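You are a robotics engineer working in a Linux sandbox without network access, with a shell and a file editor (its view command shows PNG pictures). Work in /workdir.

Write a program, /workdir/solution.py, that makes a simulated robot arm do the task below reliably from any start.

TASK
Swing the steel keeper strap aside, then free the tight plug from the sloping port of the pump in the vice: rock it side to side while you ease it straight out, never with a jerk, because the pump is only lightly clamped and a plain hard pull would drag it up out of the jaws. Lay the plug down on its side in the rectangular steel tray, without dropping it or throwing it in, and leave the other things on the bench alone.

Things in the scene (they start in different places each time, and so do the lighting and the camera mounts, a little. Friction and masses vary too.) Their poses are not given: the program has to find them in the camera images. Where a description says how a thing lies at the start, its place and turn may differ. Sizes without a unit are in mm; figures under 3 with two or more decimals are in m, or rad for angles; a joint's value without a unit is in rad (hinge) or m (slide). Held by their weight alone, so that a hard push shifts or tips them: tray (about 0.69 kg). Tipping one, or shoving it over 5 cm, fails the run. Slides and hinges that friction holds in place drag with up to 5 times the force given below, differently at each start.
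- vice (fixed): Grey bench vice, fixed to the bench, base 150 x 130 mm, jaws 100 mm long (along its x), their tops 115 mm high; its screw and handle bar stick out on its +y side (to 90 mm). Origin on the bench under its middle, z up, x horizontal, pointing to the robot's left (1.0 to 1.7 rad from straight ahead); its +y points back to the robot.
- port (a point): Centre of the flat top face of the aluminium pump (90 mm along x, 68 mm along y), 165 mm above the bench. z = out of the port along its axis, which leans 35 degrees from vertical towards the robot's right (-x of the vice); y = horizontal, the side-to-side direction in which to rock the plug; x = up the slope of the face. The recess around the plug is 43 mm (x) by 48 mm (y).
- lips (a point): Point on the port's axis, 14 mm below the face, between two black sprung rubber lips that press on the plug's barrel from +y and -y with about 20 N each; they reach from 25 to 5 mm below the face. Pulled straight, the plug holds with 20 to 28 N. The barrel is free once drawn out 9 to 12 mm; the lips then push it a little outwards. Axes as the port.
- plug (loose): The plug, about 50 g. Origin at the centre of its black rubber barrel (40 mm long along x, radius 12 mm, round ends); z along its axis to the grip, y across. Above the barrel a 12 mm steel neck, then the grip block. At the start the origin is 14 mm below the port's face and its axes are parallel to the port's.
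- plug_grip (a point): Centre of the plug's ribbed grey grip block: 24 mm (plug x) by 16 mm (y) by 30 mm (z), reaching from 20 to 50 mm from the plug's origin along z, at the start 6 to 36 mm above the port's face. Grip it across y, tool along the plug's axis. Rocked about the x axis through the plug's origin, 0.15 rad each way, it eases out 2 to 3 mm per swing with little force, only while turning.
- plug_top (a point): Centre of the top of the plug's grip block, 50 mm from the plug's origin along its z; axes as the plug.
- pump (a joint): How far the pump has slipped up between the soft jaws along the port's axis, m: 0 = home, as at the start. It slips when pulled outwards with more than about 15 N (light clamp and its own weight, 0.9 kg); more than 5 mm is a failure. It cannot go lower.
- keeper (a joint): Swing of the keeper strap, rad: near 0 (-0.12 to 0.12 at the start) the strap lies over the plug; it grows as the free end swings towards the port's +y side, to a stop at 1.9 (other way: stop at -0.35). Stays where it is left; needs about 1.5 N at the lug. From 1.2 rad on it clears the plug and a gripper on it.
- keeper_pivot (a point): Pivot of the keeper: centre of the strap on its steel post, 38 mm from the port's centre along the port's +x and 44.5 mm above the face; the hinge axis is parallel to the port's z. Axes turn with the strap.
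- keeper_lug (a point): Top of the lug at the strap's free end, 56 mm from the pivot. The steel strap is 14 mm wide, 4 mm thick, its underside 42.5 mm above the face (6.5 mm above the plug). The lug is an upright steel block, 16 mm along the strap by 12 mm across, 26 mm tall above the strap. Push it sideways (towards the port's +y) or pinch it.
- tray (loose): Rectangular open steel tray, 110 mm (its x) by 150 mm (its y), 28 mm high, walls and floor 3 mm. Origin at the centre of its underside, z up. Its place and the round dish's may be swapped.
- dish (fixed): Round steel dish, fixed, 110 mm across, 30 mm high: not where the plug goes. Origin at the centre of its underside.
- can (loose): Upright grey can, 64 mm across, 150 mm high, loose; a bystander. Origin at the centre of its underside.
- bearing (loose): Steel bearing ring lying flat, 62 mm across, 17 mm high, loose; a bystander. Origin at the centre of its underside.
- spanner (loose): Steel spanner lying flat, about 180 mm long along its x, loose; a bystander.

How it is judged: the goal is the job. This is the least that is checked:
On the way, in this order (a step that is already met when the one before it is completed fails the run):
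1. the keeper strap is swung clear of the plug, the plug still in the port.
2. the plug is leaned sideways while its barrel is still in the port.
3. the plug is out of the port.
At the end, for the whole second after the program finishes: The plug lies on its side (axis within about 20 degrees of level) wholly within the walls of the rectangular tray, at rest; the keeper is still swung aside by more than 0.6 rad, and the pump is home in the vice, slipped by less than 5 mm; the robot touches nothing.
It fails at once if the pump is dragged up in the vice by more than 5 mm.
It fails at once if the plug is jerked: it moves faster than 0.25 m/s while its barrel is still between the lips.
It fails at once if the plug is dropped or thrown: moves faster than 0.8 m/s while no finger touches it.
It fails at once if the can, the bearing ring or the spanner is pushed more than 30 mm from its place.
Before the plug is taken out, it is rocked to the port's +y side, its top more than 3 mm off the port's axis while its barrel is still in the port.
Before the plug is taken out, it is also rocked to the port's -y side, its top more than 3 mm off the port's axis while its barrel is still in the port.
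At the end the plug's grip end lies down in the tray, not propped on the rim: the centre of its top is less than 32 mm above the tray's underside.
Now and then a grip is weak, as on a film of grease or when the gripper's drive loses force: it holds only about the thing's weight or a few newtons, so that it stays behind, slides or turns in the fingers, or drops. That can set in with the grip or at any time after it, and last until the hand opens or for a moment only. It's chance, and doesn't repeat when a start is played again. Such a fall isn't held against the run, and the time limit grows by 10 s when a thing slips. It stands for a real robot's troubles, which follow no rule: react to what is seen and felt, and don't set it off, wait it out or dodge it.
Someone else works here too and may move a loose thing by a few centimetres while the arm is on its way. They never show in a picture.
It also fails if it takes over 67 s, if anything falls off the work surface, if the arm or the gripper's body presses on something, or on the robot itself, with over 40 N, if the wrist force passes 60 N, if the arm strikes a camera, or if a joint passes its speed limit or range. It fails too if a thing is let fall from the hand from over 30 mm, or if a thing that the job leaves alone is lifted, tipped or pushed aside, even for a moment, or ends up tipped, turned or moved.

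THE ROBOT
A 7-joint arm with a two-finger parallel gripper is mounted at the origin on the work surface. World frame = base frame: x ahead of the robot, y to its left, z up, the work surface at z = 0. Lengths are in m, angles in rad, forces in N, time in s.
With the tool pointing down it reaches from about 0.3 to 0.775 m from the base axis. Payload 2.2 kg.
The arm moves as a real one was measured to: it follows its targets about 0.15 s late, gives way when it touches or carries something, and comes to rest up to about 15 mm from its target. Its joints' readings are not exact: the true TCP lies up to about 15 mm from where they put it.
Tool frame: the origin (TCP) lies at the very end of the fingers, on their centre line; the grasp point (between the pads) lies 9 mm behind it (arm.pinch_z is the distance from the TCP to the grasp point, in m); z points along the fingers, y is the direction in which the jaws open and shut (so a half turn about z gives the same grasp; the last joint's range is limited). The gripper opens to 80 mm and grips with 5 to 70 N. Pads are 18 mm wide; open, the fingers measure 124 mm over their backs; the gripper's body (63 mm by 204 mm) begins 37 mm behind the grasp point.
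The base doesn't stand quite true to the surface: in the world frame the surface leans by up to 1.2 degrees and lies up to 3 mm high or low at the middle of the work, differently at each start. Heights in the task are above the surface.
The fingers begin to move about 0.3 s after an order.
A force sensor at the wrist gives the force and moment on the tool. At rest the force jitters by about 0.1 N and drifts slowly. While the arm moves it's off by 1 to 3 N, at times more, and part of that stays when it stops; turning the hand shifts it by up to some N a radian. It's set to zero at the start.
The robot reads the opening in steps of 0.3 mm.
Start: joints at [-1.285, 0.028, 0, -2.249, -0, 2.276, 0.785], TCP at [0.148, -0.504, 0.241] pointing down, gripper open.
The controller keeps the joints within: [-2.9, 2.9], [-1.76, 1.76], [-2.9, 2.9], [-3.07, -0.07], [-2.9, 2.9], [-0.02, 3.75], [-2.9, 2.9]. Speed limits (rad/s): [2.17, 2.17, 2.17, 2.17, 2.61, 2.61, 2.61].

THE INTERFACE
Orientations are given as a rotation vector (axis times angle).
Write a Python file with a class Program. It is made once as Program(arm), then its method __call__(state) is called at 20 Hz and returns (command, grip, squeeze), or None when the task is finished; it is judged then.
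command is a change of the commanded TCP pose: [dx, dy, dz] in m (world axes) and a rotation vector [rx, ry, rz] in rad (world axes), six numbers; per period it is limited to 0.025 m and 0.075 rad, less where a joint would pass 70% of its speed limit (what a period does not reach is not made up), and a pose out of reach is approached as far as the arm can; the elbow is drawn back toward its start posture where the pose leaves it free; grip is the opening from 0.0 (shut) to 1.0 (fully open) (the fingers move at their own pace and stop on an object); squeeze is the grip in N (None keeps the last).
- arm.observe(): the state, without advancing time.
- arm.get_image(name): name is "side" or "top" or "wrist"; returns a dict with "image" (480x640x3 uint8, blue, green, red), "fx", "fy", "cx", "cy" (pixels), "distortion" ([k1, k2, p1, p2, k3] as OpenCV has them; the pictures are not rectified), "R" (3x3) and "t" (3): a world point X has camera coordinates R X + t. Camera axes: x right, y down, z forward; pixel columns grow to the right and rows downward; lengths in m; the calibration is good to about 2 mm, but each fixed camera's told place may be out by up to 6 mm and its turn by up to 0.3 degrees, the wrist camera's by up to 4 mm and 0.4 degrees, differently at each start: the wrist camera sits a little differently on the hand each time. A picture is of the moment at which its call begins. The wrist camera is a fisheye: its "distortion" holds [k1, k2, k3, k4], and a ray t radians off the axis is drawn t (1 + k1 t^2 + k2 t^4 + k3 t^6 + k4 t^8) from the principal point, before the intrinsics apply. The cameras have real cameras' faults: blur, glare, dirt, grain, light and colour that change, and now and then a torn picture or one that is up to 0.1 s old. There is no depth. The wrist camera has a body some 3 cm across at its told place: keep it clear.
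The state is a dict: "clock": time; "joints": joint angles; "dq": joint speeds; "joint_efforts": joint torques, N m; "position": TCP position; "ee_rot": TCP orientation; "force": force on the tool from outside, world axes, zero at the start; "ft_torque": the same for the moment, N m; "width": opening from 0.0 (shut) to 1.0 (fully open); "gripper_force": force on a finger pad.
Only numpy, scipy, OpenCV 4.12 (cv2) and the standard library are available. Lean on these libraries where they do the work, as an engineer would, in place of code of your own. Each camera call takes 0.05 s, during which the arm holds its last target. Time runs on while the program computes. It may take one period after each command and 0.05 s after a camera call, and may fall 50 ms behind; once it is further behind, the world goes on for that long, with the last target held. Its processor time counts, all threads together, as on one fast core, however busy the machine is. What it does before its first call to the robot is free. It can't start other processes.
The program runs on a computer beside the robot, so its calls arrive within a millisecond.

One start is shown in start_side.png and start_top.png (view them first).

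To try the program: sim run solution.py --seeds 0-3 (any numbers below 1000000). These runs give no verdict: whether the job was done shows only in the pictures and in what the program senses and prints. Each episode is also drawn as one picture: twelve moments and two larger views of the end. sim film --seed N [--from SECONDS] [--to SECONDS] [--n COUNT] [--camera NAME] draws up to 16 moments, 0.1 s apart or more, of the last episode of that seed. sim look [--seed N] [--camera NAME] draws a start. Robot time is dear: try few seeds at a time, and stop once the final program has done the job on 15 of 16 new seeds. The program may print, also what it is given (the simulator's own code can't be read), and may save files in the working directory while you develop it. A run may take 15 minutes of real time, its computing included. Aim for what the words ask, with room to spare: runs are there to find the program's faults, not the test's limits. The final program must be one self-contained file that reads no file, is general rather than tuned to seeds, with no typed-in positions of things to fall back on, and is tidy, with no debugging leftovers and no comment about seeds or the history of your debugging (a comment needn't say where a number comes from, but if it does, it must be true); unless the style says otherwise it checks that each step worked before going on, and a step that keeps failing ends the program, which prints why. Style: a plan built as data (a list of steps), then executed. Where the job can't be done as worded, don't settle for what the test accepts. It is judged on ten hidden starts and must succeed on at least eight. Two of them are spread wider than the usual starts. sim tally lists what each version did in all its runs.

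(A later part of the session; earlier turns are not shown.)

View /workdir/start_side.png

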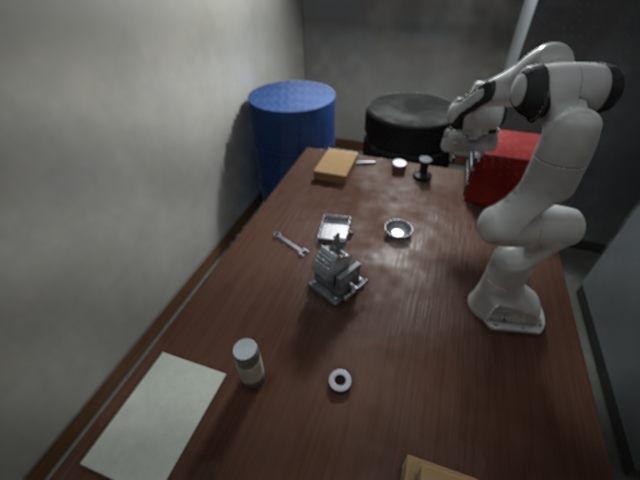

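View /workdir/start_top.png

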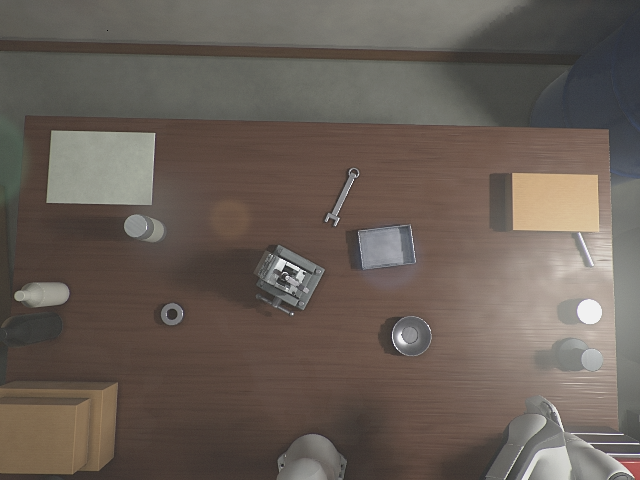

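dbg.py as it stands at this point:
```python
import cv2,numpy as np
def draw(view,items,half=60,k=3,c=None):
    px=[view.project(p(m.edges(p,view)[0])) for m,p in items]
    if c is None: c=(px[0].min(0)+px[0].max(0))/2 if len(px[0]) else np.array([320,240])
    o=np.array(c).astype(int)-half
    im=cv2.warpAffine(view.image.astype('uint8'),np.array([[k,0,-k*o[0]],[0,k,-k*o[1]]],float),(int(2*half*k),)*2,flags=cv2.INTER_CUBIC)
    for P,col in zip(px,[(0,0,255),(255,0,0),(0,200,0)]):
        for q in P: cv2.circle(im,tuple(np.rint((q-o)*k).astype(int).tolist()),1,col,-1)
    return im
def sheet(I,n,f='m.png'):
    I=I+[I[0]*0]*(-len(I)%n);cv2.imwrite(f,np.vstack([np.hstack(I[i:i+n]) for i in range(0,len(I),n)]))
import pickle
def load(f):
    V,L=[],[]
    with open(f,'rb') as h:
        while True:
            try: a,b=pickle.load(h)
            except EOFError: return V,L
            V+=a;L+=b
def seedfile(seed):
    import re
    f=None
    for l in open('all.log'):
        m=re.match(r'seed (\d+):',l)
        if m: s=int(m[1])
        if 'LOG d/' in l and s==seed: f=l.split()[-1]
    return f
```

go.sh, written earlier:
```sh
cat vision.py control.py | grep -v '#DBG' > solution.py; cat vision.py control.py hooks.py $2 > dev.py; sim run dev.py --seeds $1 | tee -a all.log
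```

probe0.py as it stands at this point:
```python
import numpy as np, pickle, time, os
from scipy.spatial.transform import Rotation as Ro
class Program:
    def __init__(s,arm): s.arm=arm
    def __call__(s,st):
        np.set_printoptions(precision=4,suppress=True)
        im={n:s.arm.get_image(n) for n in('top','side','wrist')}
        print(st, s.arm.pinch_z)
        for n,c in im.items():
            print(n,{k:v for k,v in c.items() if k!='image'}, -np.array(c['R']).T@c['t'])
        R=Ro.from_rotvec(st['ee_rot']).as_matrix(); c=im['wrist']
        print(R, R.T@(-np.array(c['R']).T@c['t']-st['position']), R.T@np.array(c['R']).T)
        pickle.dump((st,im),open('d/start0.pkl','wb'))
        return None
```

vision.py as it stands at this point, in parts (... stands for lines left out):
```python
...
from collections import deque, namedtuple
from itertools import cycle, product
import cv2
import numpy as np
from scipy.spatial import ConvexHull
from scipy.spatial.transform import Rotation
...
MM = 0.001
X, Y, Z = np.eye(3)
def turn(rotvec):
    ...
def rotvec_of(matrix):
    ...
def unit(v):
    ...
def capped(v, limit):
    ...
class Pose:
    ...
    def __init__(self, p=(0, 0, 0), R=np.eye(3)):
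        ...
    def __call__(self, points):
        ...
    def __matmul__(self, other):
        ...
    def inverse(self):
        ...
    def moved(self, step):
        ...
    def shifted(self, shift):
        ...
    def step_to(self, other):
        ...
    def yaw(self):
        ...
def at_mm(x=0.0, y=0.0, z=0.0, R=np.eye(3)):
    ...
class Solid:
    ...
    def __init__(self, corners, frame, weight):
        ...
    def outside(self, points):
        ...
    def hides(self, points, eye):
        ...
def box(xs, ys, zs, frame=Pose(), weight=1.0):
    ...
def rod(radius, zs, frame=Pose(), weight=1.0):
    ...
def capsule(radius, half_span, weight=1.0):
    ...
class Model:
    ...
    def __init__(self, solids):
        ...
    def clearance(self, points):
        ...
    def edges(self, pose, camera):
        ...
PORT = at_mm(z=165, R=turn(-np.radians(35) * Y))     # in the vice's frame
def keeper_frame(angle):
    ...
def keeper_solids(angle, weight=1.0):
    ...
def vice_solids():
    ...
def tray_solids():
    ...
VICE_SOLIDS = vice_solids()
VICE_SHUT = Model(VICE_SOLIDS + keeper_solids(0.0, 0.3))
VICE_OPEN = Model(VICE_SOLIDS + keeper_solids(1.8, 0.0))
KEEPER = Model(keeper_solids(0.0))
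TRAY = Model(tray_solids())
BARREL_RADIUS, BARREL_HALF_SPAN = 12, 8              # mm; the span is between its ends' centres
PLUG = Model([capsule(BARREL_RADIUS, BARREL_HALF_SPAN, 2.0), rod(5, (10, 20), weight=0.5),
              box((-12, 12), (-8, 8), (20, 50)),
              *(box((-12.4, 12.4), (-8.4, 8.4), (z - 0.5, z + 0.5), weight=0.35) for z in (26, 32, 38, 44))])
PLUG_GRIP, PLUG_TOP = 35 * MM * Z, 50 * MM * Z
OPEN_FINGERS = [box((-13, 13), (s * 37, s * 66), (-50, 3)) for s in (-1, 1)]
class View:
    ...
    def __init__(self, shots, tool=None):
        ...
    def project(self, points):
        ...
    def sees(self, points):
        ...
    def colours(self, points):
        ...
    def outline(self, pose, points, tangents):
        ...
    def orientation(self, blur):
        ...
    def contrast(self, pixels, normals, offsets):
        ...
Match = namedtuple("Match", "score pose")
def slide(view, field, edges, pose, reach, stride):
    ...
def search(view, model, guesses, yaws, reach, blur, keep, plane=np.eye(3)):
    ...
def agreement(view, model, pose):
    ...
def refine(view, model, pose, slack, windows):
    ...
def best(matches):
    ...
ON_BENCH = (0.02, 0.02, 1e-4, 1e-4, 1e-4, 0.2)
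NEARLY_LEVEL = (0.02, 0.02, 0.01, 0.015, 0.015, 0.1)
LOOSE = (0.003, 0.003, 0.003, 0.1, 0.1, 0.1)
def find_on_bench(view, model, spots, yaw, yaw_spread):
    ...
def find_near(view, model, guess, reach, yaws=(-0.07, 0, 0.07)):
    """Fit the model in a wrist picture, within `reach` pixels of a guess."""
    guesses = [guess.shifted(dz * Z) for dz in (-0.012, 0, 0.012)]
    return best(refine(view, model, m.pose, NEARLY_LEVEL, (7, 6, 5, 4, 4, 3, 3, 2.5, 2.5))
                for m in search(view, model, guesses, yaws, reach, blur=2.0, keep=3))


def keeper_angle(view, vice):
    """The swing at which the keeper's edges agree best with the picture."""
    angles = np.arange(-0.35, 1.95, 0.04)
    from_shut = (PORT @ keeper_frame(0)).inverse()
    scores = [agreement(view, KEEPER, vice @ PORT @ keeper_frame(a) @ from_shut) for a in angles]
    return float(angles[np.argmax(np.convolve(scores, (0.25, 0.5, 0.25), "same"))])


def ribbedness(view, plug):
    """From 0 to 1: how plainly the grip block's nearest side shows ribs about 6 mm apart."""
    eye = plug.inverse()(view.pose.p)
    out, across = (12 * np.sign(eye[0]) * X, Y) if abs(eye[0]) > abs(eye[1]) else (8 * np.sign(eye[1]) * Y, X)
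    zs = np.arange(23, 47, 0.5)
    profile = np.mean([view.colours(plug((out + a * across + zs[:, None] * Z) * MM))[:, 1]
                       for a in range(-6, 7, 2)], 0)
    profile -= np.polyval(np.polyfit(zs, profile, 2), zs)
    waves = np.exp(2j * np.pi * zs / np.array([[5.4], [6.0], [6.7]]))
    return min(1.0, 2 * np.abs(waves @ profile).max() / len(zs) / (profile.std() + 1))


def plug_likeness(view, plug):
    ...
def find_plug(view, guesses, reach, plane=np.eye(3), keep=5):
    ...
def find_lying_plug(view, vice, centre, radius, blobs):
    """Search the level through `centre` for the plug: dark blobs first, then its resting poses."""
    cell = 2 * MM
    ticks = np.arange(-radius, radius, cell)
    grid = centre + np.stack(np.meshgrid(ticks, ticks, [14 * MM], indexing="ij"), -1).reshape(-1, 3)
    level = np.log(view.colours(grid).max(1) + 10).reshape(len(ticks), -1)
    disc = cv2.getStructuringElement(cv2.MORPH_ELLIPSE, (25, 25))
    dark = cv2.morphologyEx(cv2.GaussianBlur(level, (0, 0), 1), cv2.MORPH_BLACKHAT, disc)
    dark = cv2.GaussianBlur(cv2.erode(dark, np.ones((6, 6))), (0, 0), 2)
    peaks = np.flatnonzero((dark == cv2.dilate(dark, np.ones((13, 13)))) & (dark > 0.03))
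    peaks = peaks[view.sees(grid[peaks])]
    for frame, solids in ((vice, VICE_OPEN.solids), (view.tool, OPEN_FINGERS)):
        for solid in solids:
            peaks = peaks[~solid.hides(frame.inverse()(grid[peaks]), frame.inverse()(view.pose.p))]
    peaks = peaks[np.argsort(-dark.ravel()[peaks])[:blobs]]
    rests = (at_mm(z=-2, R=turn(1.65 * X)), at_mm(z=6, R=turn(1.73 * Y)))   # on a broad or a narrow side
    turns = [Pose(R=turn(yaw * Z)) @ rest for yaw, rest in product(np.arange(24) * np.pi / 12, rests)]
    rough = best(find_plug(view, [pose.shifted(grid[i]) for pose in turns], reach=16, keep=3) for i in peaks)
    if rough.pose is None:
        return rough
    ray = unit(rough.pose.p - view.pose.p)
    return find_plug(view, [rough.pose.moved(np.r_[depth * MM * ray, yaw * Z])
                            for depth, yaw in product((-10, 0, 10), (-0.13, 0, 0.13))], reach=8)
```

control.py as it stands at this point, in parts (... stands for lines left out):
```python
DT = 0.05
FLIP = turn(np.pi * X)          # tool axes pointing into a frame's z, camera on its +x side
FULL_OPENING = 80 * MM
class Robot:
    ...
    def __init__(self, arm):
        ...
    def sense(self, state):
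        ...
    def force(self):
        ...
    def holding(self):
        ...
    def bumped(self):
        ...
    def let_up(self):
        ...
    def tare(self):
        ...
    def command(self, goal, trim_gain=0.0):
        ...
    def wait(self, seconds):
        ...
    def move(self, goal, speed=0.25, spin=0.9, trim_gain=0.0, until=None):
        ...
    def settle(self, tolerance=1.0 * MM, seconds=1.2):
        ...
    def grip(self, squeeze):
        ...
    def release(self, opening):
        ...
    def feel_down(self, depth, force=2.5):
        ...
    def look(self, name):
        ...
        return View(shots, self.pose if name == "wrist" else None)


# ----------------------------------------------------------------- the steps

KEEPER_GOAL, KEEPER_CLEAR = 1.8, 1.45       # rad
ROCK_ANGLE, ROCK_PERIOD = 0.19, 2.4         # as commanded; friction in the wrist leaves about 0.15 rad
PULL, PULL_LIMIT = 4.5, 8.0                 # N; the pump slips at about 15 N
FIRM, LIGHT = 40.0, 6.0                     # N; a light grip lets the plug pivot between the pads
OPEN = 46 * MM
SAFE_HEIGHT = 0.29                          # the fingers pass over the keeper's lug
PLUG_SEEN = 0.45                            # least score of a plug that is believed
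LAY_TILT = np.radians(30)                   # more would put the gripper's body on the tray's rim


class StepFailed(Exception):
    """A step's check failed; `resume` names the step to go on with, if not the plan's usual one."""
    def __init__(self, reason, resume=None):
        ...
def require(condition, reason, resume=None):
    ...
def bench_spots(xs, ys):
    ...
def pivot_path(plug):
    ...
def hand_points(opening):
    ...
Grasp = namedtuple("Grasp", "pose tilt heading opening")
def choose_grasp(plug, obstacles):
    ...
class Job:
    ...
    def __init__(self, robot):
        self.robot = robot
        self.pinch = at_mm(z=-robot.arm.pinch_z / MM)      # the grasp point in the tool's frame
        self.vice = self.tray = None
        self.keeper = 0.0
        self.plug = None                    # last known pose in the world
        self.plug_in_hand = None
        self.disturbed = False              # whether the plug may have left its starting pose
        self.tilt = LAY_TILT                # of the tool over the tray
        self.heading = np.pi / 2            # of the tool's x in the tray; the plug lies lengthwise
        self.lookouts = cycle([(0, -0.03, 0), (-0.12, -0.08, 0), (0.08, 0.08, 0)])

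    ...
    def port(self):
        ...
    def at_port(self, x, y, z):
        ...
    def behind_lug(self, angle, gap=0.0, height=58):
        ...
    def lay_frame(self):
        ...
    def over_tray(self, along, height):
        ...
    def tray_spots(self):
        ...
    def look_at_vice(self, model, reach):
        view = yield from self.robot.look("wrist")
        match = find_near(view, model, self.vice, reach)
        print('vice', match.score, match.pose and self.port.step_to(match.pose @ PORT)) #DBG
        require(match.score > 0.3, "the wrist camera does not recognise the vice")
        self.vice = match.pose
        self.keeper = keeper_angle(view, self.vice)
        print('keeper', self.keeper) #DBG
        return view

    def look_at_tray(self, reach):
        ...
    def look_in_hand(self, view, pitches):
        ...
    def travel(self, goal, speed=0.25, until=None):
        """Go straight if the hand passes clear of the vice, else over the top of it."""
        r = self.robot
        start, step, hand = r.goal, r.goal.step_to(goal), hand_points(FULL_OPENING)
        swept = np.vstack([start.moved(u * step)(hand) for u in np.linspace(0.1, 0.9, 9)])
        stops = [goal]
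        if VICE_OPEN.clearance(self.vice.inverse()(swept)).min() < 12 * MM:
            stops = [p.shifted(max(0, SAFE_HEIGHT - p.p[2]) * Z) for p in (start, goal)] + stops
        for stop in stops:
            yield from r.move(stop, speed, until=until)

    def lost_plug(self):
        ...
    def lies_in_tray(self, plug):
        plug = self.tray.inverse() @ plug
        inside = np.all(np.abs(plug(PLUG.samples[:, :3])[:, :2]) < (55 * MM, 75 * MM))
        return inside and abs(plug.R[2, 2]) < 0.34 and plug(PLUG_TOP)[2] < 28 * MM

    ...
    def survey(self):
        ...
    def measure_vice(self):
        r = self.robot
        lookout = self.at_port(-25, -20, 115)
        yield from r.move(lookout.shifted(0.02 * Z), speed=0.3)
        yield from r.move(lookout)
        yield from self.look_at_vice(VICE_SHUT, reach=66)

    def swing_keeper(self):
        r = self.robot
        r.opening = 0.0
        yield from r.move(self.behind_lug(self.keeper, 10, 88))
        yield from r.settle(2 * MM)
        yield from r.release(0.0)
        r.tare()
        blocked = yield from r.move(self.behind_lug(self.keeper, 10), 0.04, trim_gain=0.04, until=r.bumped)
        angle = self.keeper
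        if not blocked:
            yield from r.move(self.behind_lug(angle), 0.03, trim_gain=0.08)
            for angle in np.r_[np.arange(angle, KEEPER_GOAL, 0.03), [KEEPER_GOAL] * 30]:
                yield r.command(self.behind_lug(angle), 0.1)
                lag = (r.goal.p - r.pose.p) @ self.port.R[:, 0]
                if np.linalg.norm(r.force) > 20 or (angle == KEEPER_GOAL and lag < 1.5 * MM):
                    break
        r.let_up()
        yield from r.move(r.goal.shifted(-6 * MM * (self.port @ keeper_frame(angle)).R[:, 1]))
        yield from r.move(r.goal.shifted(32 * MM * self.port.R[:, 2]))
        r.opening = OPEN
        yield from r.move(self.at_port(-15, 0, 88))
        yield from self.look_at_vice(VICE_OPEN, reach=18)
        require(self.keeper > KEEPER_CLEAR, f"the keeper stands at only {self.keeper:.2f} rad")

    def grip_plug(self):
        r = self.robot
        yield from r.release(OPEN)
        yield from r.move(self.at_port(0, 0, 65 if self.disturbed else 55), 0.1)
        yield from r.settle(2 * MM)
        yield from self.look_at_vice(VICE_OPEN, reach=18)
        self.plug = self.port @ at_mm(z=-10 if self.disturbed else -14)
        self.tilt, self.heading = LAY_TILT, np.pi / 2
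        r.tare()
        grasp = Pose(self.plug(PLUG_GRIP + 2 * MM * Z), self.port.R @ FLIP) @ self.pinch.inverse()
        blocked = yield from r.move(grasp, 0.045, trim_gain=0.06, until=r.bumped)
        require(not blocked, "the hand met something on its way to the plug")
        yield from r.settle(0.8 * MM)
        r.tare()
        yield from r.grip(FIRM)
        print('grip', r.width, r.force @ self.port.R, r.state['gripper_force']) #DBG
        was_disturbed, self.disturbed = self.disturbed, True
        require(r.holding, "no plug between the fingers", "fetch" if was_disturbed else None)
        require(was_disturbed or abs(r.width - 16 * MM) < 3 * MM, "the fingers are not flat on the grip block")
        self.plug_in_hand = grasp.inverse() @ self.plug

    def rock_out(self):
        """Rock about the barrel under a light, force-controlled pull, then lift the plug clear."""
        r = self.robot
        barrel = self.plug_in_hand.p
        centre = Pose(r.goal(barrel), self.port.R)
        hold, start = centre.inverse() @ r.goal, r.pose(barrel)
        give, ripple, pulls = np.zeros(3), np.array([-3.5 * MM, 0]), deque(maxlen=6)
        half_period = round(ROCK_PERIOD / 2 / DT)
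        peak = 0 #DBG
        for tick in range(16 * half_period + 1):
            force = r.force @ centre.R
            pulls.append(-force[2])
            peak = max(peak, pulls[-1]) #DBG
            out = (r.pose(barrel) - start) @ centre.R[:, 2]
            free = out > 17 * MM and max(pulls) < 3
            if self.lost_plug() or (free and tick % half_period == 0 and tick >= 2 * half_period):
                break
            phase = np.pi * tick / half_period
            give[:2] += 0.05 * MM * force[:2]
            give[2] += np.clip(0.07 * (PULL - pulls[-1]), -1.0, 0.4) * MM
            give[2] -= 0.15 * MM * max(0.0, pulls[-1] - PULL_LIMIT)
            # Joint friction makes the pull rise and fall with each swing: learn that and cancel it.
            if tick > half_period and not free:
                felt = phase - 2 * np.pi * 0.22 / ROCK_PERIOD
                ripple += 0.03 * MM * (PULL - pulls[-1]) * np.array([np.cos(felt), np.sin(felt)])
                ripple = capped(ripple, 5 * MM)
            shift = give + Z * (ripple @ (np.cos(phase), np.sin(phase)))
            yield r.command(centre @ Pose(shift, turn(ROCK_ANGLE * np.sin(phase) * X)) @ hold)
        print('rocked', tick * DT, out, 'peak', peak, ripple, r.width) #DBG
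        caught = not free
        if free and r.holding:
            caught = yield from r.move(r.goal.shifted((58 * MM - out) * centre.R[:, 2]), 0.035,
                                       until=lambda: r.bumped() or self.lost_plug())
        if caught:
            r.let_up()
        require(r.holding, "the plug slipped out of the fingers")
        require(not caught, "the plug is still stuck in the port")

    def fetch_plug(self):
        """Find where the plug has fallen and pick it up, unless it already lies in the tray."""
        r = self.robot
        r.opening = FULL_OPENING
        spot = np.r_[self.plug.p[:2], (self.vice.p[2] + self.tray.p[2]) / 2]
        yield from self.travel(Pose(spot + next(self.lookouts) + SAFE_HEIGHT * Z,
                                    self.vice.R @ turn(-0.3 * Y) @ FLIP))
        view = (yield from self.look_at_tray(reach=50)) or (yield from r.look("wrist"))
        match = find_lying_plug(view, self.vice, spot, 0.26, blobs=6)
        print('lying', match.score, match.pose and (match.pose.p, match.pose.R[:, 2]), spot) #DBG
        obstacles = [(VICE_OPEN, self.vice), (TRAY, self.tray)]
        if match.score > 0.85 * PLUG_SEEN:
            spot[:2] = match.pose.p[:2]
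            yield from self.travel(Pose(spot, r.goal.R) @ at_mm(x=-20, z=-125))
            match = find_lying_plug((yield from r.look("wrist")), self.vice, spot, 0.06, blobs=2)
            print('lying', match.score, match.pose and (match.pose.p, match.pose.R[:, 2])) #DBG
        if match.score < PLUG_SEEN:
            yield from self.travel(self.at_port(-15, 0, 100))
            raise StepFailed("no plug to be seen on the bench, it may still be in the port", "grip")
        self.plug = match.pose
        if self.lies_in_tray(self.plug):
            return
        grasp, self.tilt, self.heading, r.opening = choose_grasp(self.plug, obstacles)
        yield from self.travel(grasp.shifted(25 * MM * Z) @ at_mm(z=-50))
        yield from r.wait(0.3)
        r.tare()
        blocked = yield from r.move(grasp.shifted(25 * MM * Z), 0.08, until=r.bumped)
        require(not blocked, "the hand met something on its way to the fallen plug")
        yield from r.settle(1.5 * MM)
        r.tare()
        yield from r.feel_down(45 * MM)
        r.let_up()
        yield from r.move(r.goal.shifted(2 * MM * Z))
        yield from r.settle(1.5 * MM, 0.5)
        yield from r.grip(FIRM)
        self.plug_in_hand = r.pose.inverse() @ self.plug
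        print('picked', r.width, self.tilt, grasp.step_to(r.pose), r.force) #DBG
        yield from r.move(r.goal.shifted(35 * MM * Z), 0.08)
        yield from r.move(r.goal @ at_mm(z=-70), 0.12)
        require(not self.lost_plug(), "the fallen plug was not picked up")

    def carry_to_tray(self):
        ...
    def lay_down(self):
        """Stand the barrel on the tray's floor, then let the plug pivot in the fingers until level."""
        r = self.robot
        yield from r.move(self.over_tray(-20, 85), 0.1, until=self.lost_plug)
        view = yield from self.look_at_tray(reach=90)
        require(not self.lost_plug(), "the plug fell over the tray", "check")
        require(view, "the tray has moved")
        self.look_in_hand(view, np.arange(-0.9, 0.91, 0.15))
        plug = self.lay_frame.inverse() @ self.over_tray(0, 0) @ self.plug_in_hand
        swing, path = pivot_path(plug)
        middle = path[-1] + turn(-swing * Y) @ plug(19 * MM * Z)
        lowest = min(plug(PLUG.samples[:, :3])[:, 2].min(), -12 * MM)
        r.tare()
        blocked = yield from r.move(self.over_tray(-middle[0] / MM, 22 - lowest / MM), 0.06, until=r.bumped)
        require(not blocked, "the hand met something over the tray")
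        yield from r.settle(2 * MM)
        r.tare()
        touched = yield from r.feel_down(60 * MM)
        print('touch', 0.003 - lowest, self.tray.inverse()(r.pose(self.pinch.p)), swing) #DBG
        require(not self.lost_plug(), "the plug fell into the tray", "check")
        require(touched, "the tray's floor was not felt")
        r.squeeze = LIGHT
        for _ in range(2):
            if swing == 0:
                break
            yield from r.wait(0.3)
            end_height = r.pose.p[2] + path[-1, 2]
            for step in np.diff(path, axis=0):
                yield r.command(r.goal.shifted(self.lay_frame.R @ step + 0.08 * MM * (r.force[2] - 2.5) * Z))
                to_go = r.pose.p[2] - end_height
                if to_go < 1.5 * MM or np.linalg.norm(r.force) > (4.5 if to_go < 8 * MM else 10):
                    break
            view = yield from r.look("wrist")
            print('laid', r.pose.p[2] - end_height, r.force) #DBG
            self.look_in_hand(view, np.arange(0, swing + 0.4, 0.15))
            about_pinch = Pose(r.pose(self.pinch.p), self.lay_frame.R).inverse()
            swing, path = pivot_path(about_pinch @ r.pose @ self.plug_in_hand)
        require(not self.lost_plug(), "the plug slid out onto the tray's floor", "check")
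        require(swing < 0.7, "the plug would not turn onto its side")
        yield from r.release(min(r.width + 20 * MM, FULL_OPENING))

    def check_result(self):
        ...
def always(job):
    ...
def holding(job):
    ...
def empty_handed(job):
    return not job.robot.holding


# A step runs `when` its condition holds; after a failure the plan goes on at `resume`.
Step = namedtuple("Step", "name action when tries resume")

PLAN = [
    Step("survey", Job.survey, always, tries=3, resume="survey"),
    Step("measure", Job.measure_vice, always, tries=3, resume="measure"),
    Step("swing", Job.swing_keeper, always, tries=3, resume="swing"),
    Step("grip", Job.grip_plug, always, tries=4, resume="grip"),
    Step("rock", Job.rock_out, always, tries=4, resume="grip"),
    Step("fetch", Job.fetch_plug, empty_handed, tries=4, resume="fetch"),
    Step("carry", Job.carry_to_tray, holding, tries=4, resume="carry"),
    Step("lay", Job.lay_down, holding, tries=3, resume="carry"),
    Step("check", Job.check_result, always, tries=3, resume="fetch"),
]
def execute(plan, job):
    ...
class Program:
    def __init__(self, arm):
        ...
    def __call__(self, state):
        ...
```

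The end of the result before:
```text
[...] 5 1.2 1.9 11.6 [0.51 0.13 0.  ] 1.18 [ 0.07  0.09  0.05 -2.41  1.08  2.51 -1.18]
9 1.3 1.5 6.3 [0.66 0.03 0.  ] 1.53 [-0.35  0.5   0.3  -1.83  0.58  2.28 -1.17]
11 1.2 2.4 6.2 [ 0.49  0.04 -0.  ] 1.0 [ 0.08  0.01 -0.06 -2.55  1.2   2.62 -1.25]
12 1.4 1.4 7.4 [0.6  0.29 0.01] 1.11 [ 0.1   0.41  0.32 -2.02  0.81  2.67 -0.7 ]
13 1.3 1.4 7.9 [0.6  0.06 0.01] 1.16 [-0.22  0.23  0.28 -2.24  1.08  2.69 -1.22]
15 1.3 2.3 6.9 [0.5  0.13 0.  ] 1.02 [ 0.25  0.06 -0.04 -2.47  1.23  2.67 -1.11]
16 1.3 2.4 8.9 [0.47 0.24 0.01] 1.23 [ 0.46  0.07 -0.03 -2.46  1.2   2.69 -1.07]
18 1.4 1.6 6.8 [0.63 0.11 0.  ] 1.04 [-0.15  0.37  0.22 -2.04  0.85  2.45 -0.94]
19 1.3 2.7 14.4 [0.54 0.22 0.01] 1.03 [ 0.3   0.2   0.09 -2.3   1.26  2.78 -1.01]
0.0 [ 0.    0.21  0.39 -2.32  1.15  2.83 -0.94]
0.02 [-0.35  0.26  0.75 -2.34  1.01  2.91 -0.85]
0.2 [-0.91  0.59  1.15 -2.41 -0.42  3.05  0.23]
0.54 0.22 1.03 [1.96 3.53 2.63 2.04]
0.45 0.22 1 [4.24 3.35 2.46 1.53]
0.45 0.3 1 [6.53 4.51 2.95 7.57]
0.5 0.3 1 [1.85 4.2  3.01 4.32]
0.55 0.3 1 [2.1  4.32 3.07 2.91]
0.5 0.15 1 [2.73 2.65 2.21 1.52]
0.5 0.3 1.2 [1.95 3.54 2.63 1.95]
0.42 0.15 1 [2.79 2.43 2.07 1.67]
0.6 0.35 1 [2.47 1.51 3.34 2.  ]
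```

```bash
cd /workdir; cat > t3.py <<'E'
from vision import *;from dbg import *
for seed in [*range(2,7),*range(9,20)]:
    V,L=load(seedfile(seed));r=[]
    for k in (1,2,3):
        t,s,tool,w=V[k];v=View([s],Pose(*tool));vice=Pose(*[l for l in L if l[0]['clock']>=t][0][4])
        A=np.arange(-0.35,1.95,0.04);fs=(PORT@keeper_frame(0)).inverse()
        S=np.convolve([agreement(v,KEEPER,vice@PORT@keeper_frame(a)@fs) for a in A],(.25,.5,.25),'same')
        r.append(' '.join('%.2f'%S[(A>a)&(A<b)].max() for a,b in((-.15,.15),(.15,1.45),(1.45,2))))
    print(seed,' | '.join(r))
E
python3 t3.py
cat > scan.py <<'E'
from vision import *;import pickle,subprocess,os
from multiprocessing import Pool
st,im=pickle.load(open('d/start0.pkl','rb'))
for seed in range(100,220):
    f=subprocess.run(['sim','look','--seed',str(seed),'--camera','top'],capture_output=True,text=True).stdout.split()[-1]
    v=View([dict(im['top'],image=cv2.imread(f))]);sp=lambda xs,ys:[np.array([x,y,0]) for x,y in product(np.arange(*xs,.085),np.arange(*ys,.085))]
    a=find_on_bench(v,VICE_SHUT,sp((.36,.8),(-.14,.38)),1.35,.6);b=find_on_bench(v,TRAY,[s for s in sp((.3,.76),(-.5,.1)) if np.linalg.norm(s-a.pose.p)>.16],0,.6)
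    print(seed,*np.round([a.score,*a.pose.p[:2],a.pose.yaw,a.pose.yaw-np.arctan2(a.pose.p[1],a.pose.p[0]),b.score,*b.pose.p[:2],b.pose.yaw,np.linalg.norm(a.pose.p-b.pose.p)],2),f)
E
OMP_NUM_THREADS=1 python3 scan.py > scan.txt; for k in 2 3 4 6 7 8 9 10 11; do echo col $k; sort -g -k$k scan.txt | (sed -n '1,4p;$p'); done
```

```text
2 0.56 0.37 0.09 | 0.22 0.29 0.36 | 0.23 0.26 0.33
3 0.70 0.44 0.14 | 0.34 0.37 0.43 | 0.32 0.32 0.45
4 0.70 0.45 0.15 | 0.28 0.37 0.53 | 0.31 0.37 0.47
5 0.67 0.56 0.37 | 0.35 0.34 0.55 | 0.26 0.32 0.58
6 0.66 0.41 0.17 | 0.28 0.33 0.61 | 0.29 0.31 0.40
9 0.56 0.46 0.17 | 0.23 0.27 0.54 | 0.27 0.30 0.44
10 0.67 0.49 0.16 | 0.32 0.40 0.60 | 0.28 0.36 0.49
11 0.60 0.49 0.23 | 0.26 0.35 0.58 | 0.29 0.36 0.54
12 0.68 0.39 0.15 | 0.33 0.34 0.57 | 0.28 0.28 0.49
13 0.65 0.54 0.21 | 0.29 0.38 0.62 | 0.31 0.34 0.58
14 0.58 0.48 0.21 | 0.34 0.38 0.61 | 0.24 0.34 0.55
15 0.52 0.40 0.32 | 0.27 0.33 0.73 | 0.31 0.32 0.63
16 0.61 0.35 0.13 | 0.24 0.32 0.65 | 0.29 0.30 0.57
17 0.57 0.41 0.16 | 0.30 0.32 0.44 | 0.25 0.25 0.30
18 0.61 0.44 0.11 | 0.26 0.27 0.27 | 0.21 0.25 0.30
19 0.56 0.46 0.12 | 0.25 0.31 0.37 | 0.28 0.27 0.32
col 2
204 0.63 0.65 0.21 1.14 0.83 0.9 0.59 -0.21 -0.22 0.43 /workdir/pics/look_137.png
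149 0.65 0.6 0.01 1.49 1.47 0.75 0.4 -0.2 -0.21 0.3 /workdir/pics/look_82.png
134 0.66 0.57 0.2 1.53 1.19 0.64 0.44 -0.12 -0.07 0.35 /workdir/pics/look_67.png
120 0.7 0.48 -0.01 1.45 1.47 0.87 0.55 -0.37 -0.01 0.37 /workdir/pics/look_53.png
141 0.92 0.58 0.23 1.13 0.75 0.91 0.49 -0.29 0.0 0.53 /workdir/pics/look_74.png
col 3
112 0.74 0.43 0.24 1.0 0.51 0.93 0.51 -0.08 0.13 0.33 /workdir/pics/look_45.png
142 0.88 0.43 0.19 1.7 1.27 0.95 0.48 -0.06 0.14 0.26 /workdir/pics/look_75.png
121 0.82 0.44 0.18 1.42 1.04 0.89 0.53 -0.21 0.09 0.4 /workdir/pics/look_54.png
139 0.78 0.44 0.23 1.02 0.53 0.87 0.41 -0.2 -0.23 0.43 /workdir/pics/look_72.png
216 0.86 0.73 0.11 1.46 1.32 0.94 0.42 -0.23 -0.04 0.46 /workdir/pics/look_149.png
col 4
195 0.82 0.59 -0.03 1.18 1.23 0.93 0.41 -0.22 -0.24 0.26 /workdir/pics/look_128.png
114 0.86 0.55 -0.02 1.49 1.52 0.96 0.36 -0.3 -0.26 0.34 /workdir/pics/look_47.png
137 0.81 0.66 -0.02 1.46 1.49 0.94 0.71 -0.22 0.15 0.21 /workdir/pics/look_70.png
120 0.7 0.48 -0.01 1.45 1.47 0.87 0.55 -0.37 -0.01 0.37 /workdir/pics/look_53.png
126 0.86 0.56 0.29 1.7 1.23 0.92 0.65 -0.36 -0.21 0.66 /workdir/pics/look_59.png
col 6
112 0.74 0.43 0.24 1.0 0.51 0.93 0.51 -0.08 0.13 0.33 /workdir/pics/look_45.png
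139 0.78 0.44 0.23 1.02 0.53 0.87 0.41 -0.2 -0.23 0.43 /workdir/pics/look_72.png
192 0.86 0.55 0.21 1.05 0.68 0.91 0.5 -0.44 -0.14 0.65 /workdir/pics/look_125.png
199 0.87 0.55 0.23 1.09 0.69 0.93 0.59 -0.42 0.16 0.66 /workdir/pics/look_132.png
214 0.85 0.61 -0.01 1.63 1.65 0.93 0.43 -0.19 -0.15 0.26 /workdir/pics/look_147.png
col 7
134 0.66 0.57 0.2 1.53 1.19 0.64 0.44 -0.12 -0.07 0.35 /workdir/pics/look_67.png
123 0.79 0.66 0.14 1.13 0.93 0.69 0.57 -0.25 -0.13 0.4 /workdir/pics/look_56.png
202 0.8 0.54 0.18 1.48 1.16 0.72 0.63 -0.28 0.12 0.46 /workdir/pics/look_135.png
149 0.65 0.6 0.01 1.49 1.47 0.75 0.4 -0.2 -0.21 0.3 /workdir/pics/look_82.png
210 0.88 0.48 0.15 1.45 1.15 0.98 0.52 -0.23 0.23 0.38 /workdir/pics/look_143.png
col 8
102 0.81 0.46 0.05 1.23 1.13 0.94 0.36 -0.23 -0.05 0.3 /workdir/pics/look_35.png
111 0.84 0.48 0.09 1.47 1.29 0.92 0.36 -0.26 0.11 0.36 /workdir/pics/look_44.png
114 0.86 0.55 -0.02 1.49 1.52 0.96 0.36 -0.3 -0.26 0.34 /workdir/pics/look_47.png
183 0.87 0.66 0.22 1.06 0.74 0.91 0.37 -0.21 -0.09 0.52 /workdir/pics/look_116.png
137 0.81 0.66 -0.02 1.46 1.49 0.94 0.71 -0.22 0.15 0.21 /workdir/pics/look_70.png
col 9
192 0.86 0.55 0.21 1.05 0.68 0.91 0.5 -0.44 -0.14 0.65 /workdir/pics/look_125.png
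144 0.81 0.58 -0.01 1.08 1.1 0.9 0.55 -0.43 0.02 0.42 /workdir/pics/look_77.png
212 0.85 0.53 0.06 1.57 1.45 0.92 0.51 -0.43 0.24 0.49 /workdir/pics/look_145.png
124 0.87 0.57 0.22 1.56 1.18 0.94 0.57 -0.42 -0.16 0.65 /workdir/pics/look_57.png
190 0.89 0.61 0.16 1.44 1.18 0.91 0.46 -0.02 0.22 0.24 /workdir/pics/look_123.png
col 10
114 0.86 0.55 -0.02 1.49 1.52 0.96 0.36 -0.3 -0.26 0.34 /workdir/pics/look_47.png
179 0.88 0.68 0.08 1.07 0.95 0.95 0.51 -0.21 -0.26 0.34 /workdir/pics/look_112.png
195 0.82 0.59 -0.03 1.18 1.23 0.93 0.41 -0.22 -0.24 0.26 /workdir/pics/look_128.png
139 0.78 0.44 0.23 1.02 0.53 0.87 0.41 -0.2 -0.23 0.43 /workdir/pics/look_72.png
132 0.85 0.49 0.05 1.63 1.53 0.92 0.43 -0.17 0.26 0.22 /workdir/pics/look_65.png
col 11
165 0.88 0.54 0.16 1.63 1.33 0.95 0.53 -0.02 0.23 0.19 /workdir/pics/look_98.png
115 0.76 0.48 0.08 1.59 1.42 0.77 0.48 -0.11 -0.13 0.2 /workdir/pics/look_48.png
208 0.75 0.66 0.08 1.35 1.23 0.92 0.57 -0.1 0.15 0.2 /workdir/pics/look_141.png
137 0.81 0.66 -0.02 1.46 1.49 0.94 0.71 -0.22 0.15 0.21 /workdir/pics/look_70.png
116 0.87 0.52 0.27 1.71 1.23 0.92 0.6 -0.4 -0.13 0.68 /workdir/pics/look_49.png
```

```bash
cd /workdir; cat > ed.py <<'E'
class F:
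    def __init__(s,f): s.f=f;s.c=open(f).read()
    def rep(s,a,b):
        assert s.c.count(a)==1,(s.c.count(a),a)
        s.c=s.c.replace(a,b)
    def between(s,a,b,new):
        i=s.c.index(a);s.c=s.c[:i]+new+s.c[s.c.index(b,i):]
    def save(s): open(s.f,'w').write(s.c)
E
python3 - <<'E'
from ed import F
v=F('vision.py')
v.between('def keeper_angle','def ribbedness','''def keeper_score(view, vice, angle):
    """How well the keeper's edges fit at a swing, plus how grey its lug is against the wood beside it."""
    frame = vice @ PORT @ keeper_frame(angle)
    patch = np.array(list(product(range(-62, -49, 2), range(-3, 4), [72.5])))
    lug, left, right = (np.median(view.colours(frame((patch + y * Y) * MM)), 0) + 5 for y in (0, -17, 17))
    beside = left + right
    greyer = np.clip(np.log(beside[2] / beside[1] * lug[1] / lug[2]), 0, 0.25)
    return agreement(view, KEEPER, frame @ (PORT @ keeper_frame(0)).inverse()) + 1.5 * greyer


def keeper_angle(view, vice, low, high):
    angles = np.arange(low, high, 0.04)
    scores = [keeper_score(view, vice, angle) for angle in angles]
    return float(angles[np.argmax(np.convolve(scores, (0.25, 0.5, 0.25), "same"))])


''')
v.rep('''    peaks = peaks[np.argsort(-dark.ravel()[peaks])[:blobs]]
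''','''    peaks = peaks[np.argsort(-dark.ravel()[peaks])[:blobs]]
    spots = [centre + 14 * MM * Z, *grid[peaks]]
''')
v.rep('[pose.shifted(grid[i]) for pose in turns], reach=16, keep=3) for i in peaks)','[pose.shifted(spot) for pose in turns], reach=16, keep=3) for spot in spots)')
v.save()
c=F('control.py')
c.rep('''        self.keeper = keeper_angle(view, self.vice)
        print('keeper', self.keeper) #DBG
''','')
c.rep('''        yield from self.look_at_vice(VICE_SHUT, reach=66)
''','''        view = yield from self.look_at_vice(VICE_SHUT, reach=66)
        self.keeper = keeper_angle(view, self.vice, -0.28, 0.29)
''')
c.rep('''        yield from self.look_at_vice(VICE_OPEN, reach=18)
        require(self.keeper''','''        view = yield from self.look_at_vice(VICE_OPEN, reach=18)
        self.keeper = keeper_angle(view, self.vice, self.keeper - 0.08, 1.98)
        print('keeper', self.keeper) #DBG
        require(self.keeper''')
c.rep('0.19, 2.4 ','0.18, 2.4 ')
c.between('    def grip_plug','    def fetch_plug','''    def grip_plug(self):
        r = self.robot
        yield from r.release(OPEN)
        yield from r.move(self.at_port(0, 0, 65 if self.disturbed else 55), 0.1)
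        yield from r.settle(2 * MM)
        yield from self.look_at_vice(VICE_OPEN, reach=18)
        plug = self.port @ at_mm(z=-10 if self.disturbed else -14)
        grasp = Pose(plug(PLUG_GRIP + 2 * MM * Z), self.port.R @ FLIP) @ self.pinch.inverse()
        r.tare()
        blocked = yield from r.move(grasp, 0.045, trim_gain=0.06, until=r.bumped)
        require(not blocked, "the hand met something on its way to the plug")
        yield from r.settle(0.8 * MM)
        r.tare()
        yield from r.grip(FIRM)
        print('grip', r.width, r.force @ self.port.R, r.state['joints']) #DBG
        if not r.holding:
            yield from r.move(self.at_port(-10, 0, 90), 0.1)
            raise StepFailed("no plug between the fingers", "fetch" if self.disturbed else None)
        self.plug, self.plug_in_hand, self.disturbed = plug, grasp.inverse() @ plug, True
        self.tilt, self.heading = LAY_TILT, np.pi / 2

    def rock_loose(self):
        """Rock about the barrel under a light, force-controlled pull until the lips let go."""
        r = self.robot
        barrel = self.plug_in_hand.p
        centre = Pose(r.goal(barrel), self.port.R)
        hold, start = centre.inverse() @ r.goal, r.pose(barrel)
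        give, ripple, pulls = np.zeros(3), np.array([-3.5 * MM, 0]), deque(maxlen=6)
        phase, gearing, before = 0.0, 1.5, r.pose
        peak = [0, 0, 0]; t0 = r.state['clock'] #DBG
        while True:
            force = r.force @ centre.R
            pulls.append(-force[2])
            peak = np.maximum(peak, [pulls[-1], np.linalg.norm(force), gearing]) #DBG
            require(not self.lost_plug(), "the plug slipped out of the fingers")
            require(phase < 14 * np.pi, "the plug is still stuck in the port", "rock")
            free = (r.pose(barrel) - start) @ centre.R[:, 2] > 17 * MM and max(pulls) < 3
            if free and phase > 1.9 * np.pi and abs(np.sin(phase)) < 0.1:
                break
            # A nearly straight wrist makes the joints race and lag, which wrenches the plug: slow down.
            spin = np.linalg.norm(before.step_to(r.pose)[3:]) / DT
            if spin > 0.08:
                gearing += 0.25 * (np.abs(r.state["dq"]).max() / spin - gearing)
            rate = 2 * np.pi / ROCK_PERIOD * np.clip(1.5 / gearing, 0.45, 1)
            phase, before = phase + rate * DT, r.pose
            give[:2] += 0.05 * MM * force[:2]
            give[2] += np.clip(0.07 * (PULL - pulls[-1]), -1.0, 0.4) * MM
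            give[2] -= 0.15 * MM * max(0.0, pulls[-1] - PULL_LIMIT)
            # Joint friction makes the pull rise and fall with each swing: learn that and cancel it.
            if phase > np.pi and not free:
                felt = phase - 0.22 * rate
                ripple += 0.03 * MM * (PULL - pulls[-1]) * np.array([np.cos(felt), np.sin(felt)])
                ripple = capped(ripple, 5 * MM)
            shift = give + Z * (ripple @ (np.cos(phase), np.sin(phase)))
            lean = ROCK_ANGLE * np.sin(phase) + ROCK_BIAS
            yield r.command(centre @ Pose(shift, turn(lean * X)) @ hold)
        print('rocked', r.state['clock'] - t0, 'swings', phase / np.pi, 'pull,|F|,gear', peak, ripple) #DBG

    def lift_out(self):
        r = self.robot
        axis = self.port.R[:, 2]
        rise = max(0.0, 72 * MM - (r.pose.p - self.port.p) @ axis)
        stopped = yield from r.move(r.goal.shifted(rise * axis), 0.035,
                                    until=lambda: self.lost_plug() or -r.force @ axis > PULL_LIMIT)
        if stopped:
            r.let_up()
        require(r.holding, "the plug slipped out of the fingers")
        require(not stopped, "the lips still hold the plug", "rock")

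''')
c.rep('''PULL, PULL_LIMIT =''','''ROCK_BIAS = 0.015                           # rad; evens out the lean to the two sides
PULL, PULL_LIMIT =''')
c.rep('''    Step("rock", Job.rock_out, always, tries=4, resume="grip"),
''','''    Step("rock", Job.rock_loose, always, tries=3, resume="grip"),
    Step("lift", Job.lift_out, always, tries=3, resume="grip"),
''')
c.rep('cycle([(0, -0.03, 0), (-0.12, -0.08, 0), (0.08, 0.08, 0)])','cycle([(-0.1, 0, 0), (-0.2, 0.08, 0), (0.04, -0.06, 0)])     # vice axes, from a fall')
c.between('        spot = np.r_[self.plug.p[:2]','        view = (yield from self.look_at_tray(reach=50','''        spot = np.r_[(self.plug.p + self.vice.R @ next(self.lookouts))[:2], (self.vice.p[2] + self.tray.p[2]) / 2]
        yield from self.travel(Pose(spot + SAFE_HEIGHT * Z, self.vice.R @ turn(-0.3 * Y) @ FLIP))
''')
c.between('        if match.score < PLUG_SEEN:','        self.plug = match.pose','''        if match.score < PLUG_SEEN and not self.port_empty and np.linalg.norm(self.plug.p - self.port.p) < 0.1:
            yield from self.travel(self.at_port(-15, 0, 100))
            raise StepFailed("no plug on the bench, it may still be in the port", "grip")
        require(match.score >= PLUG_SEEN, "the fallen plug is not to be seen")
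''')
c.rep('''            yield from r.move(self.at_port(-10, 0, 90), 0.1)
''','''            self.port_empty = self.disturbed
            yield from r.move(self.at_port(-10, 0, 90), 0.1)
''')
c.rep('''        self.tilt = LAY_TILT                #''','''        self.port_empty = False
        self.tilt = LAY_TILT                #''')
c.rep('to_go < 1.5 * MM','to_go < 2.5 * MM');c.rep('[2] < 28 * MM','[2] < 32 * MM')
c.rep('''        for stop in stops:
            yield from r.move(stop, speed, until=until)''','''        for stop in stops:
            yield from r.move(stop, speed, spin=0.7, until=until)''')
c.rep('SAFE_HEIGHT = 0.29 ','SAFE_HEIGHT = 0.30 ')
c.save()
t=F('t3.py');t.rep('agreement(v,KEEPER,vice@PORT@keeper_frame(a)@fs)','keeper_score(v,vice,a)');t.save()
E
python3 t3.py; for s in 19 112 139 137 165 216; do bash go.sh $s | grep -v '^    \(>\|LOG\|tray\|vice\)\|drawn\|1 run'; done
```

```text
2 0.56 0.44 0.09 | 0.29 0.34 0.56 | 0.30 0.45 0.56
3 0.70 0.62 0.15 | 0.48 0.50 0.80 | 0.33 0.65 0.82
4 0.70 0.58 0.15 | 0.39 0.54 0.90 | 0.32 0.63 0.83
5 0.67 0.64 0.39 | 0.50 0.51 0.92 | 0.26 0.51 0.94
6 0.66 0.43 0.17 | 0.39 0.37 0.79 | 0.30 0.55 0.63
9 0.56 0.49 0.17 | 0.33 0.30 0.85 | 0.49 0.43 0.59
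10 0.67 0.61 0.21 | 0.44 0.53 0.98 | 0.30 0.68 0.86
11 0.60 0.63 0.24 | 0.44 0.50 0.93 | 0.31 0.56 0.86
12 0.70 0.53 0.15 | 0.42 0.45 0.94 | 0.28 0.53 0.86
13 0.65 0.62 0.21 | 0.46 0.55 1.00 | 0.34 0.65 0.95
14 0.58 0.59 0.22 | 0.40 0.49 0.98 | 0.24 0.53 0.93
15 0.52 0.62 0.61 | 0.40 0.50 1.11 | 0.31 0.64 0.98
16 0.62 0.49 0.13 | 0.38 0.42 1.02 | 0.29 0.50 0.93
17 0.57 0.47 0.18 | 0.47 0.44 0.82 | 0.25 0.55 0.66
18 0.61 0.46 0.12 | 0.28 0.32 0.55 | 0.28 0.44 0.54
19 0.56 0.56 0.12 | 0.33 0.40 0.73 | 0.28 0.60 0.70
seed 19: ran (42.57 s, 2.87 s of it while the program computed)
  peaks (forces smoothed over 0.04 s; joint_speed as a share of its limit): {'wrist_N': 12.6, 'joint_speed': 0.47}
  printed:
    top 0.8845388304017752 [ 0.5445  0.2292 -0.    ] 1.0533836786903983 0.9467975931347156 [ 0.5263 -0.0424  0.    ] -0.013857770916122222
    keeper 1.8
    grip 0.015582608695652176 [ 0.0801 -1.6353 -2.7147] [ 0.2985  0.196   0.0879 -2.3031  1.257   2.783  -1.0038]
    rocked 7.650000000000002 swings 5.973797761033167 pull,|F|,gear [11.3891 13.2042  2.4393] [-0.002   0.0003]
    in hand 0.37518188167802957 [-0.0006 -0.0029 -0.0023  0.0074 -0.0008 -0.0074] [ 0.0005 -0.0027  0.0347] 0.858226287044625
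    touch 0.049078766625738096 [-0.0021  0.0245  0.0527] 1.0480287613990986
    laid 0.0015805211179839712 [-0.5802 -0.2813  2.367 ]
    in hand 0.6047571971750774 [ 0.0312  0.0012 -0.0173  0.0097  1.0324  0.0254] [-0.0008 -0.0016  0.0352] 0.008537385495771143
    final 0.6815188451843034 [-0.002   0.0179  0.0238] [-0.003  -0.0314  0.0156] [-0.9863 -0.0185 -0.1637]
    Done: the plug lies in the tray.
seed 112: ran (45.08 s, 2.98 s of it while the program computed)
  peaks (forces smoothed over 0.04 s; joint_speed as a share of its limit): {'wrist_N': 18.29, 'joint_speed': 0.47}
  printed:
    top 0.7791098226515192 [0.4046 0.248  0.    ] 1.0376540167455075 0.9381442925421197 [ 0.4913 -0.0701  0.    ] 0.14474013995022994
    keeper 1.8
    grip 0.015582608695652176 [ 0.449  -0.1687 -1.3701] [ 0.7305 -0.047  -0.1126 -2.6202  1.6499  2.9298 -1.1981]
    rocked 10.400000000000002 swings 5.989528792702653 pull,|F|,gear [17.2461 18.6925  4.7589] [ 0.0023 -0.0009]
    in hand 0.6024827925393392 [ 0.0004  0.0022 -0.0006 -0.012  -0.001   0.0023] [-0.0004  0.0017  0.0364] 0.8375686672075787
    touch 0.05006340790932989 [-0.0021  0.0234  0.0509] 1.0482023476010238
    laid -0.0003348943388518863 [-0.2025 -0.1677  1.876 ]
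    in hand 0.5563516499247112 [ 0.0337  0.0001 -0.0219  0.0133  1.0991  0.0329] [-0.0027  0.0016  0.037 ] -0.05149190791669285
    final 0.7531294851782235 [0.0016 0.0202 0.0235] [ 0.003  -0.0288  0.0137] [-0.9783  0.0651 -0.1968]
    Done: the plug lies in the tray.
seed 139: ran (42.96 s, 2.96 s of it while the program computed)
  peaks (forces smoothed over 0.04 s; joint_speed as a share of its limit): {'wrist_N': 15.8, 'joint_speed': 0.49}
  printed:
    top 0.8145524681087898 [ 0.4251  0.2354 -0.    ] 1.0350181088865023 0.8864568874590045 [ 0.4071 -0.2061  0.    ] -0.15067449580329836
    keeper 1.7599999999999998
    grip 0.015582608695652176 [ 0.8243 -1.473  -3.0638] [ 0.7166 -0.0616 -0.1613 -2.6139  1.446   2.8749 -1.0623]
    rocked 7.649999999999999 swings 4.978140973242934 pull,|F|,gear [14.4598 16.0923  4.361 ] [ 0.002  -0.0046]
    in hand 0.7366632365215804 [ 0.0007 -0.0015  0.0001 -0.0085 -0.0106  0.0079] [-0.0011 -0.0018  0.0371] 0.8531903996231512
    touch 0.050484617522635604 [-0.0029  0.0223  0.0512] 1.0577912936787794
    laid -0.00031555744114343705 [-0.3283  0.3686  1.9725]
    in hand 0.7798572791006089 [ 0.0357 -0.     -0.0274 -0.0143  1.2424 -0.0763] [-0.003  -0.0005  0.0376] -0.19085529638172702
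    final 0.8514578991416335 [0.0003 0.018  0.0236] [-0.0006 -0.0314  0.0163] [-0.9892 -0.0052 -0.1466]
    Done: the plug lies in the tray.
seed 137: ran (39.47 s, 2.87 s of it while the program computed)
  peaks (forces smoothed over 0.04 s; joint_speed as a share of its limit): {'wrist_N': 11.26, 'joint_speed': 0.57}; upsets: ['tray was moved 26 mm at 3.4 s']
  printed:
    top 0.8241102171127952 [ 0.6375  0.0003 -0.    ] 1.4399498165458842 0.9439084559221426 [ 0.6774 -0.2056  0.    ] 0.1431255525874642
    keeper 1.8399999999999999
    grip 0.015582608695652176 [0.7867 3.0129 3.1818] [-0.3758  0.4786  0.2466 -1.839   0.6037  2.2058 -1.1775]
    rocked 7.200000000000003 swings 5.99187582163036 pull,|F|,gear [5.5992 6.3406 1.6763] [-0.0041 -0.    ]
    in hand 0.4903220009943062 [ 0.0007  0.0017 -0.     -0.003   0.0331  0.0018] [0.0005 0.0015 0.037 ] 0.8561137382793454
    touch 0.05057095792795663 [-0.0038  0.0232  0.0505] 1.0141017540095638
    laid -2.3931528487459997e-05 [-0.241   0.1111  2.0567]
    in hand 0.604098650529661 [ 0.0346  0.0004 -0.0237 -0.0257  1.1957 -0.0214] [0.0007 0.0016 0.0377] -0.15959542212587222
    final 0.752518508418384 [0.0041 0.0149 0.0236] [ 0.0042 -0.0342  0.0139] [-0.9774  0.0829 -0.1946]
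    Done: the plug lies in the tray.
seed 165: ran (39.18 s, 2.93 s of it while the program computed)
  peaks (forces smoothed over 0.04 s; joint_speed as a share of its limit): {'wrist_N': 11.61, 'joint_speed': 0.37}
  printed:
    top 0.9023440420348 [0.5144 0.1642 0.    ] 1.6668855364932698 0.9493303732155509 [ 0.5087 -0.0283  0.    ] 0.25044069608501013
    keeper 1.8000000000000005
    grip 0.015582608695652176 [-0.5406 -1.1248 -1.2156] [ 0.051   0.2089  0.1076 -2.2407  0.8147  2.3165 -1.3197]
    rocked 7.199999999999999 swings 5.999277764572498 pull,|F|,gear [5.0501 5.5074 1.5175] [-0.0036  0.0005]
    in hand 0.6811548540244882 [ 0.0014 -0.0004  0.0012 -0.0058  0.0144  0.0066] [-0.0008 -0.0006  0.0382] 0.8556921868553551
    touch 0.051197870428968985 [-0.002   0.0216  0.0491] 1.0328571372249407
    laid 0.0029834626996602352 [-1.789  -0.0049  4.1843]
    in hand 0.69622948295579 [ 0.0331 -0.0003 -0.027  -0.0205  1.1759 -0.0486] [-0.0024 -0.0004  0.0362] -0.13971462156578518
    final 0.7763601777889295 [-0.0013  0.018   0.0159] [-0.0019 -0.0315  0.009 ] [-0.9905 -0.0071 -0.1375]
    Done: the plug lies in the tray.
seed 216: ran (61.43 s, 4.22 s of it while the program computed)
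  peaks (forces smoothed over 0.04 s; joint_speed as a share of its limit): {'wrist_N': 10.52, 'joint_speed': 0.36}; upsets: ['tray was moved 17 mm at 2.5 s']
  printed:
    top 0.8721719438183555 [ 0.6991  0.1316 -0.    ] 1.4260047732695786 0.9285378668546058 [ 0.3814 -0.2234  0.    ] -0.019165114459164835
    keeper 1.8
    grip 0.015582608695652176 [-0.0691  7.1181  5.028 ] [-0.1876  0.6385  0.2968 -1.6213  0.5278  2.2876 -0.9095]
    rocked 7.399999999999999 swings 5.989374900573178 pull,|F|,gear [6.8834 8.7151 1.67  ] [-0.0046 -0.0018]
    in hand 0.4424773006417897 [ 0.001   0.0023 -0.0006  0.0073  0.0319 -0.0088] [0.0002 0.0025 0.0364] 0.8478131393815529
    touch 0.04991783411477522 [-0.0023  0.0227  0.0493] 1.0153195432907722
    laid 0.002499506479643074 [-0.2594 -0.0388  2.5943]
    in hand 0.2443370575542965 [ 0.0312 -0.0007 -0.0284 -0.0195  1.1671 -0.0295] [-0.0042  0.002   0.0328] -0.13952965317574006
    laid 0.030978930864323507 [-0.3594  3.5064 10.3404]
    in hand 0.28128558250071917 [ 0.0311 -0.0005 -0.0295 -0.0212  1.1682 -0.0169] [-0.0052  0.002   0.0324] -0.12372083346025498
    Step 'lay' failed: the plug would not turn onto its side.
    in hand 0.25306159769787967 [ 0.0204  0.0021 -0.0078 -0.0069  0.6311 -0.0183] [0.0009 0.0046 0.0356] 0.385129918611934
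    touch 0.04991783411477516 [0.001  0.0215 0.0175] 1.0153195432907725
    laid 0.031661969961589265 [-0.4971  3.5642 10.1199]
    in hand 0.21404684347306607 [ 0.0297 -0.0003 -0.0271 -0.001   1.0919  0.0198] [-0.005   0.0018  0.0317] -0.0552502387080989
    laid 0.03215508929920523 [-0.198   3.8751 10.0212]
    in hand 0.211610421749628 [ 0.0297 -0.0004 -0.0263 -0.0034  1.0826  0.0037] [-0.0045  0.002   0.0321] -0.04459960594114272
    Step 'lay' failed: the plug would not turn onto its side.
    in hand 0.342375821123757 [ 0.0203  0.002  -0.0077 -0.0051  0.6348 -0.019 ] [0.0011 0.0046 0.0357] 0.37687317919124125
    touch 0.03645059875983976 [ 0.0008 -0.003   0.0175] 0.38070080109814364
    laid 0.017565519871380778 [-1.16    3.1639 10.2016]
    in hand 0.32951723316410036 [ 0.0095 -0.0022 -0.0194  0.0245  0.4737  0.0206] [-0.0044  0.0023  0.0319] -0.07986901519891547
    final 0.6371367824162775 [0.0018 0.0271 0.0239] [ 0.0001 -0.022   0.015 ] [-0.984   0.0115 -0.178 ]
    Done: the plug lies in the tray.
```

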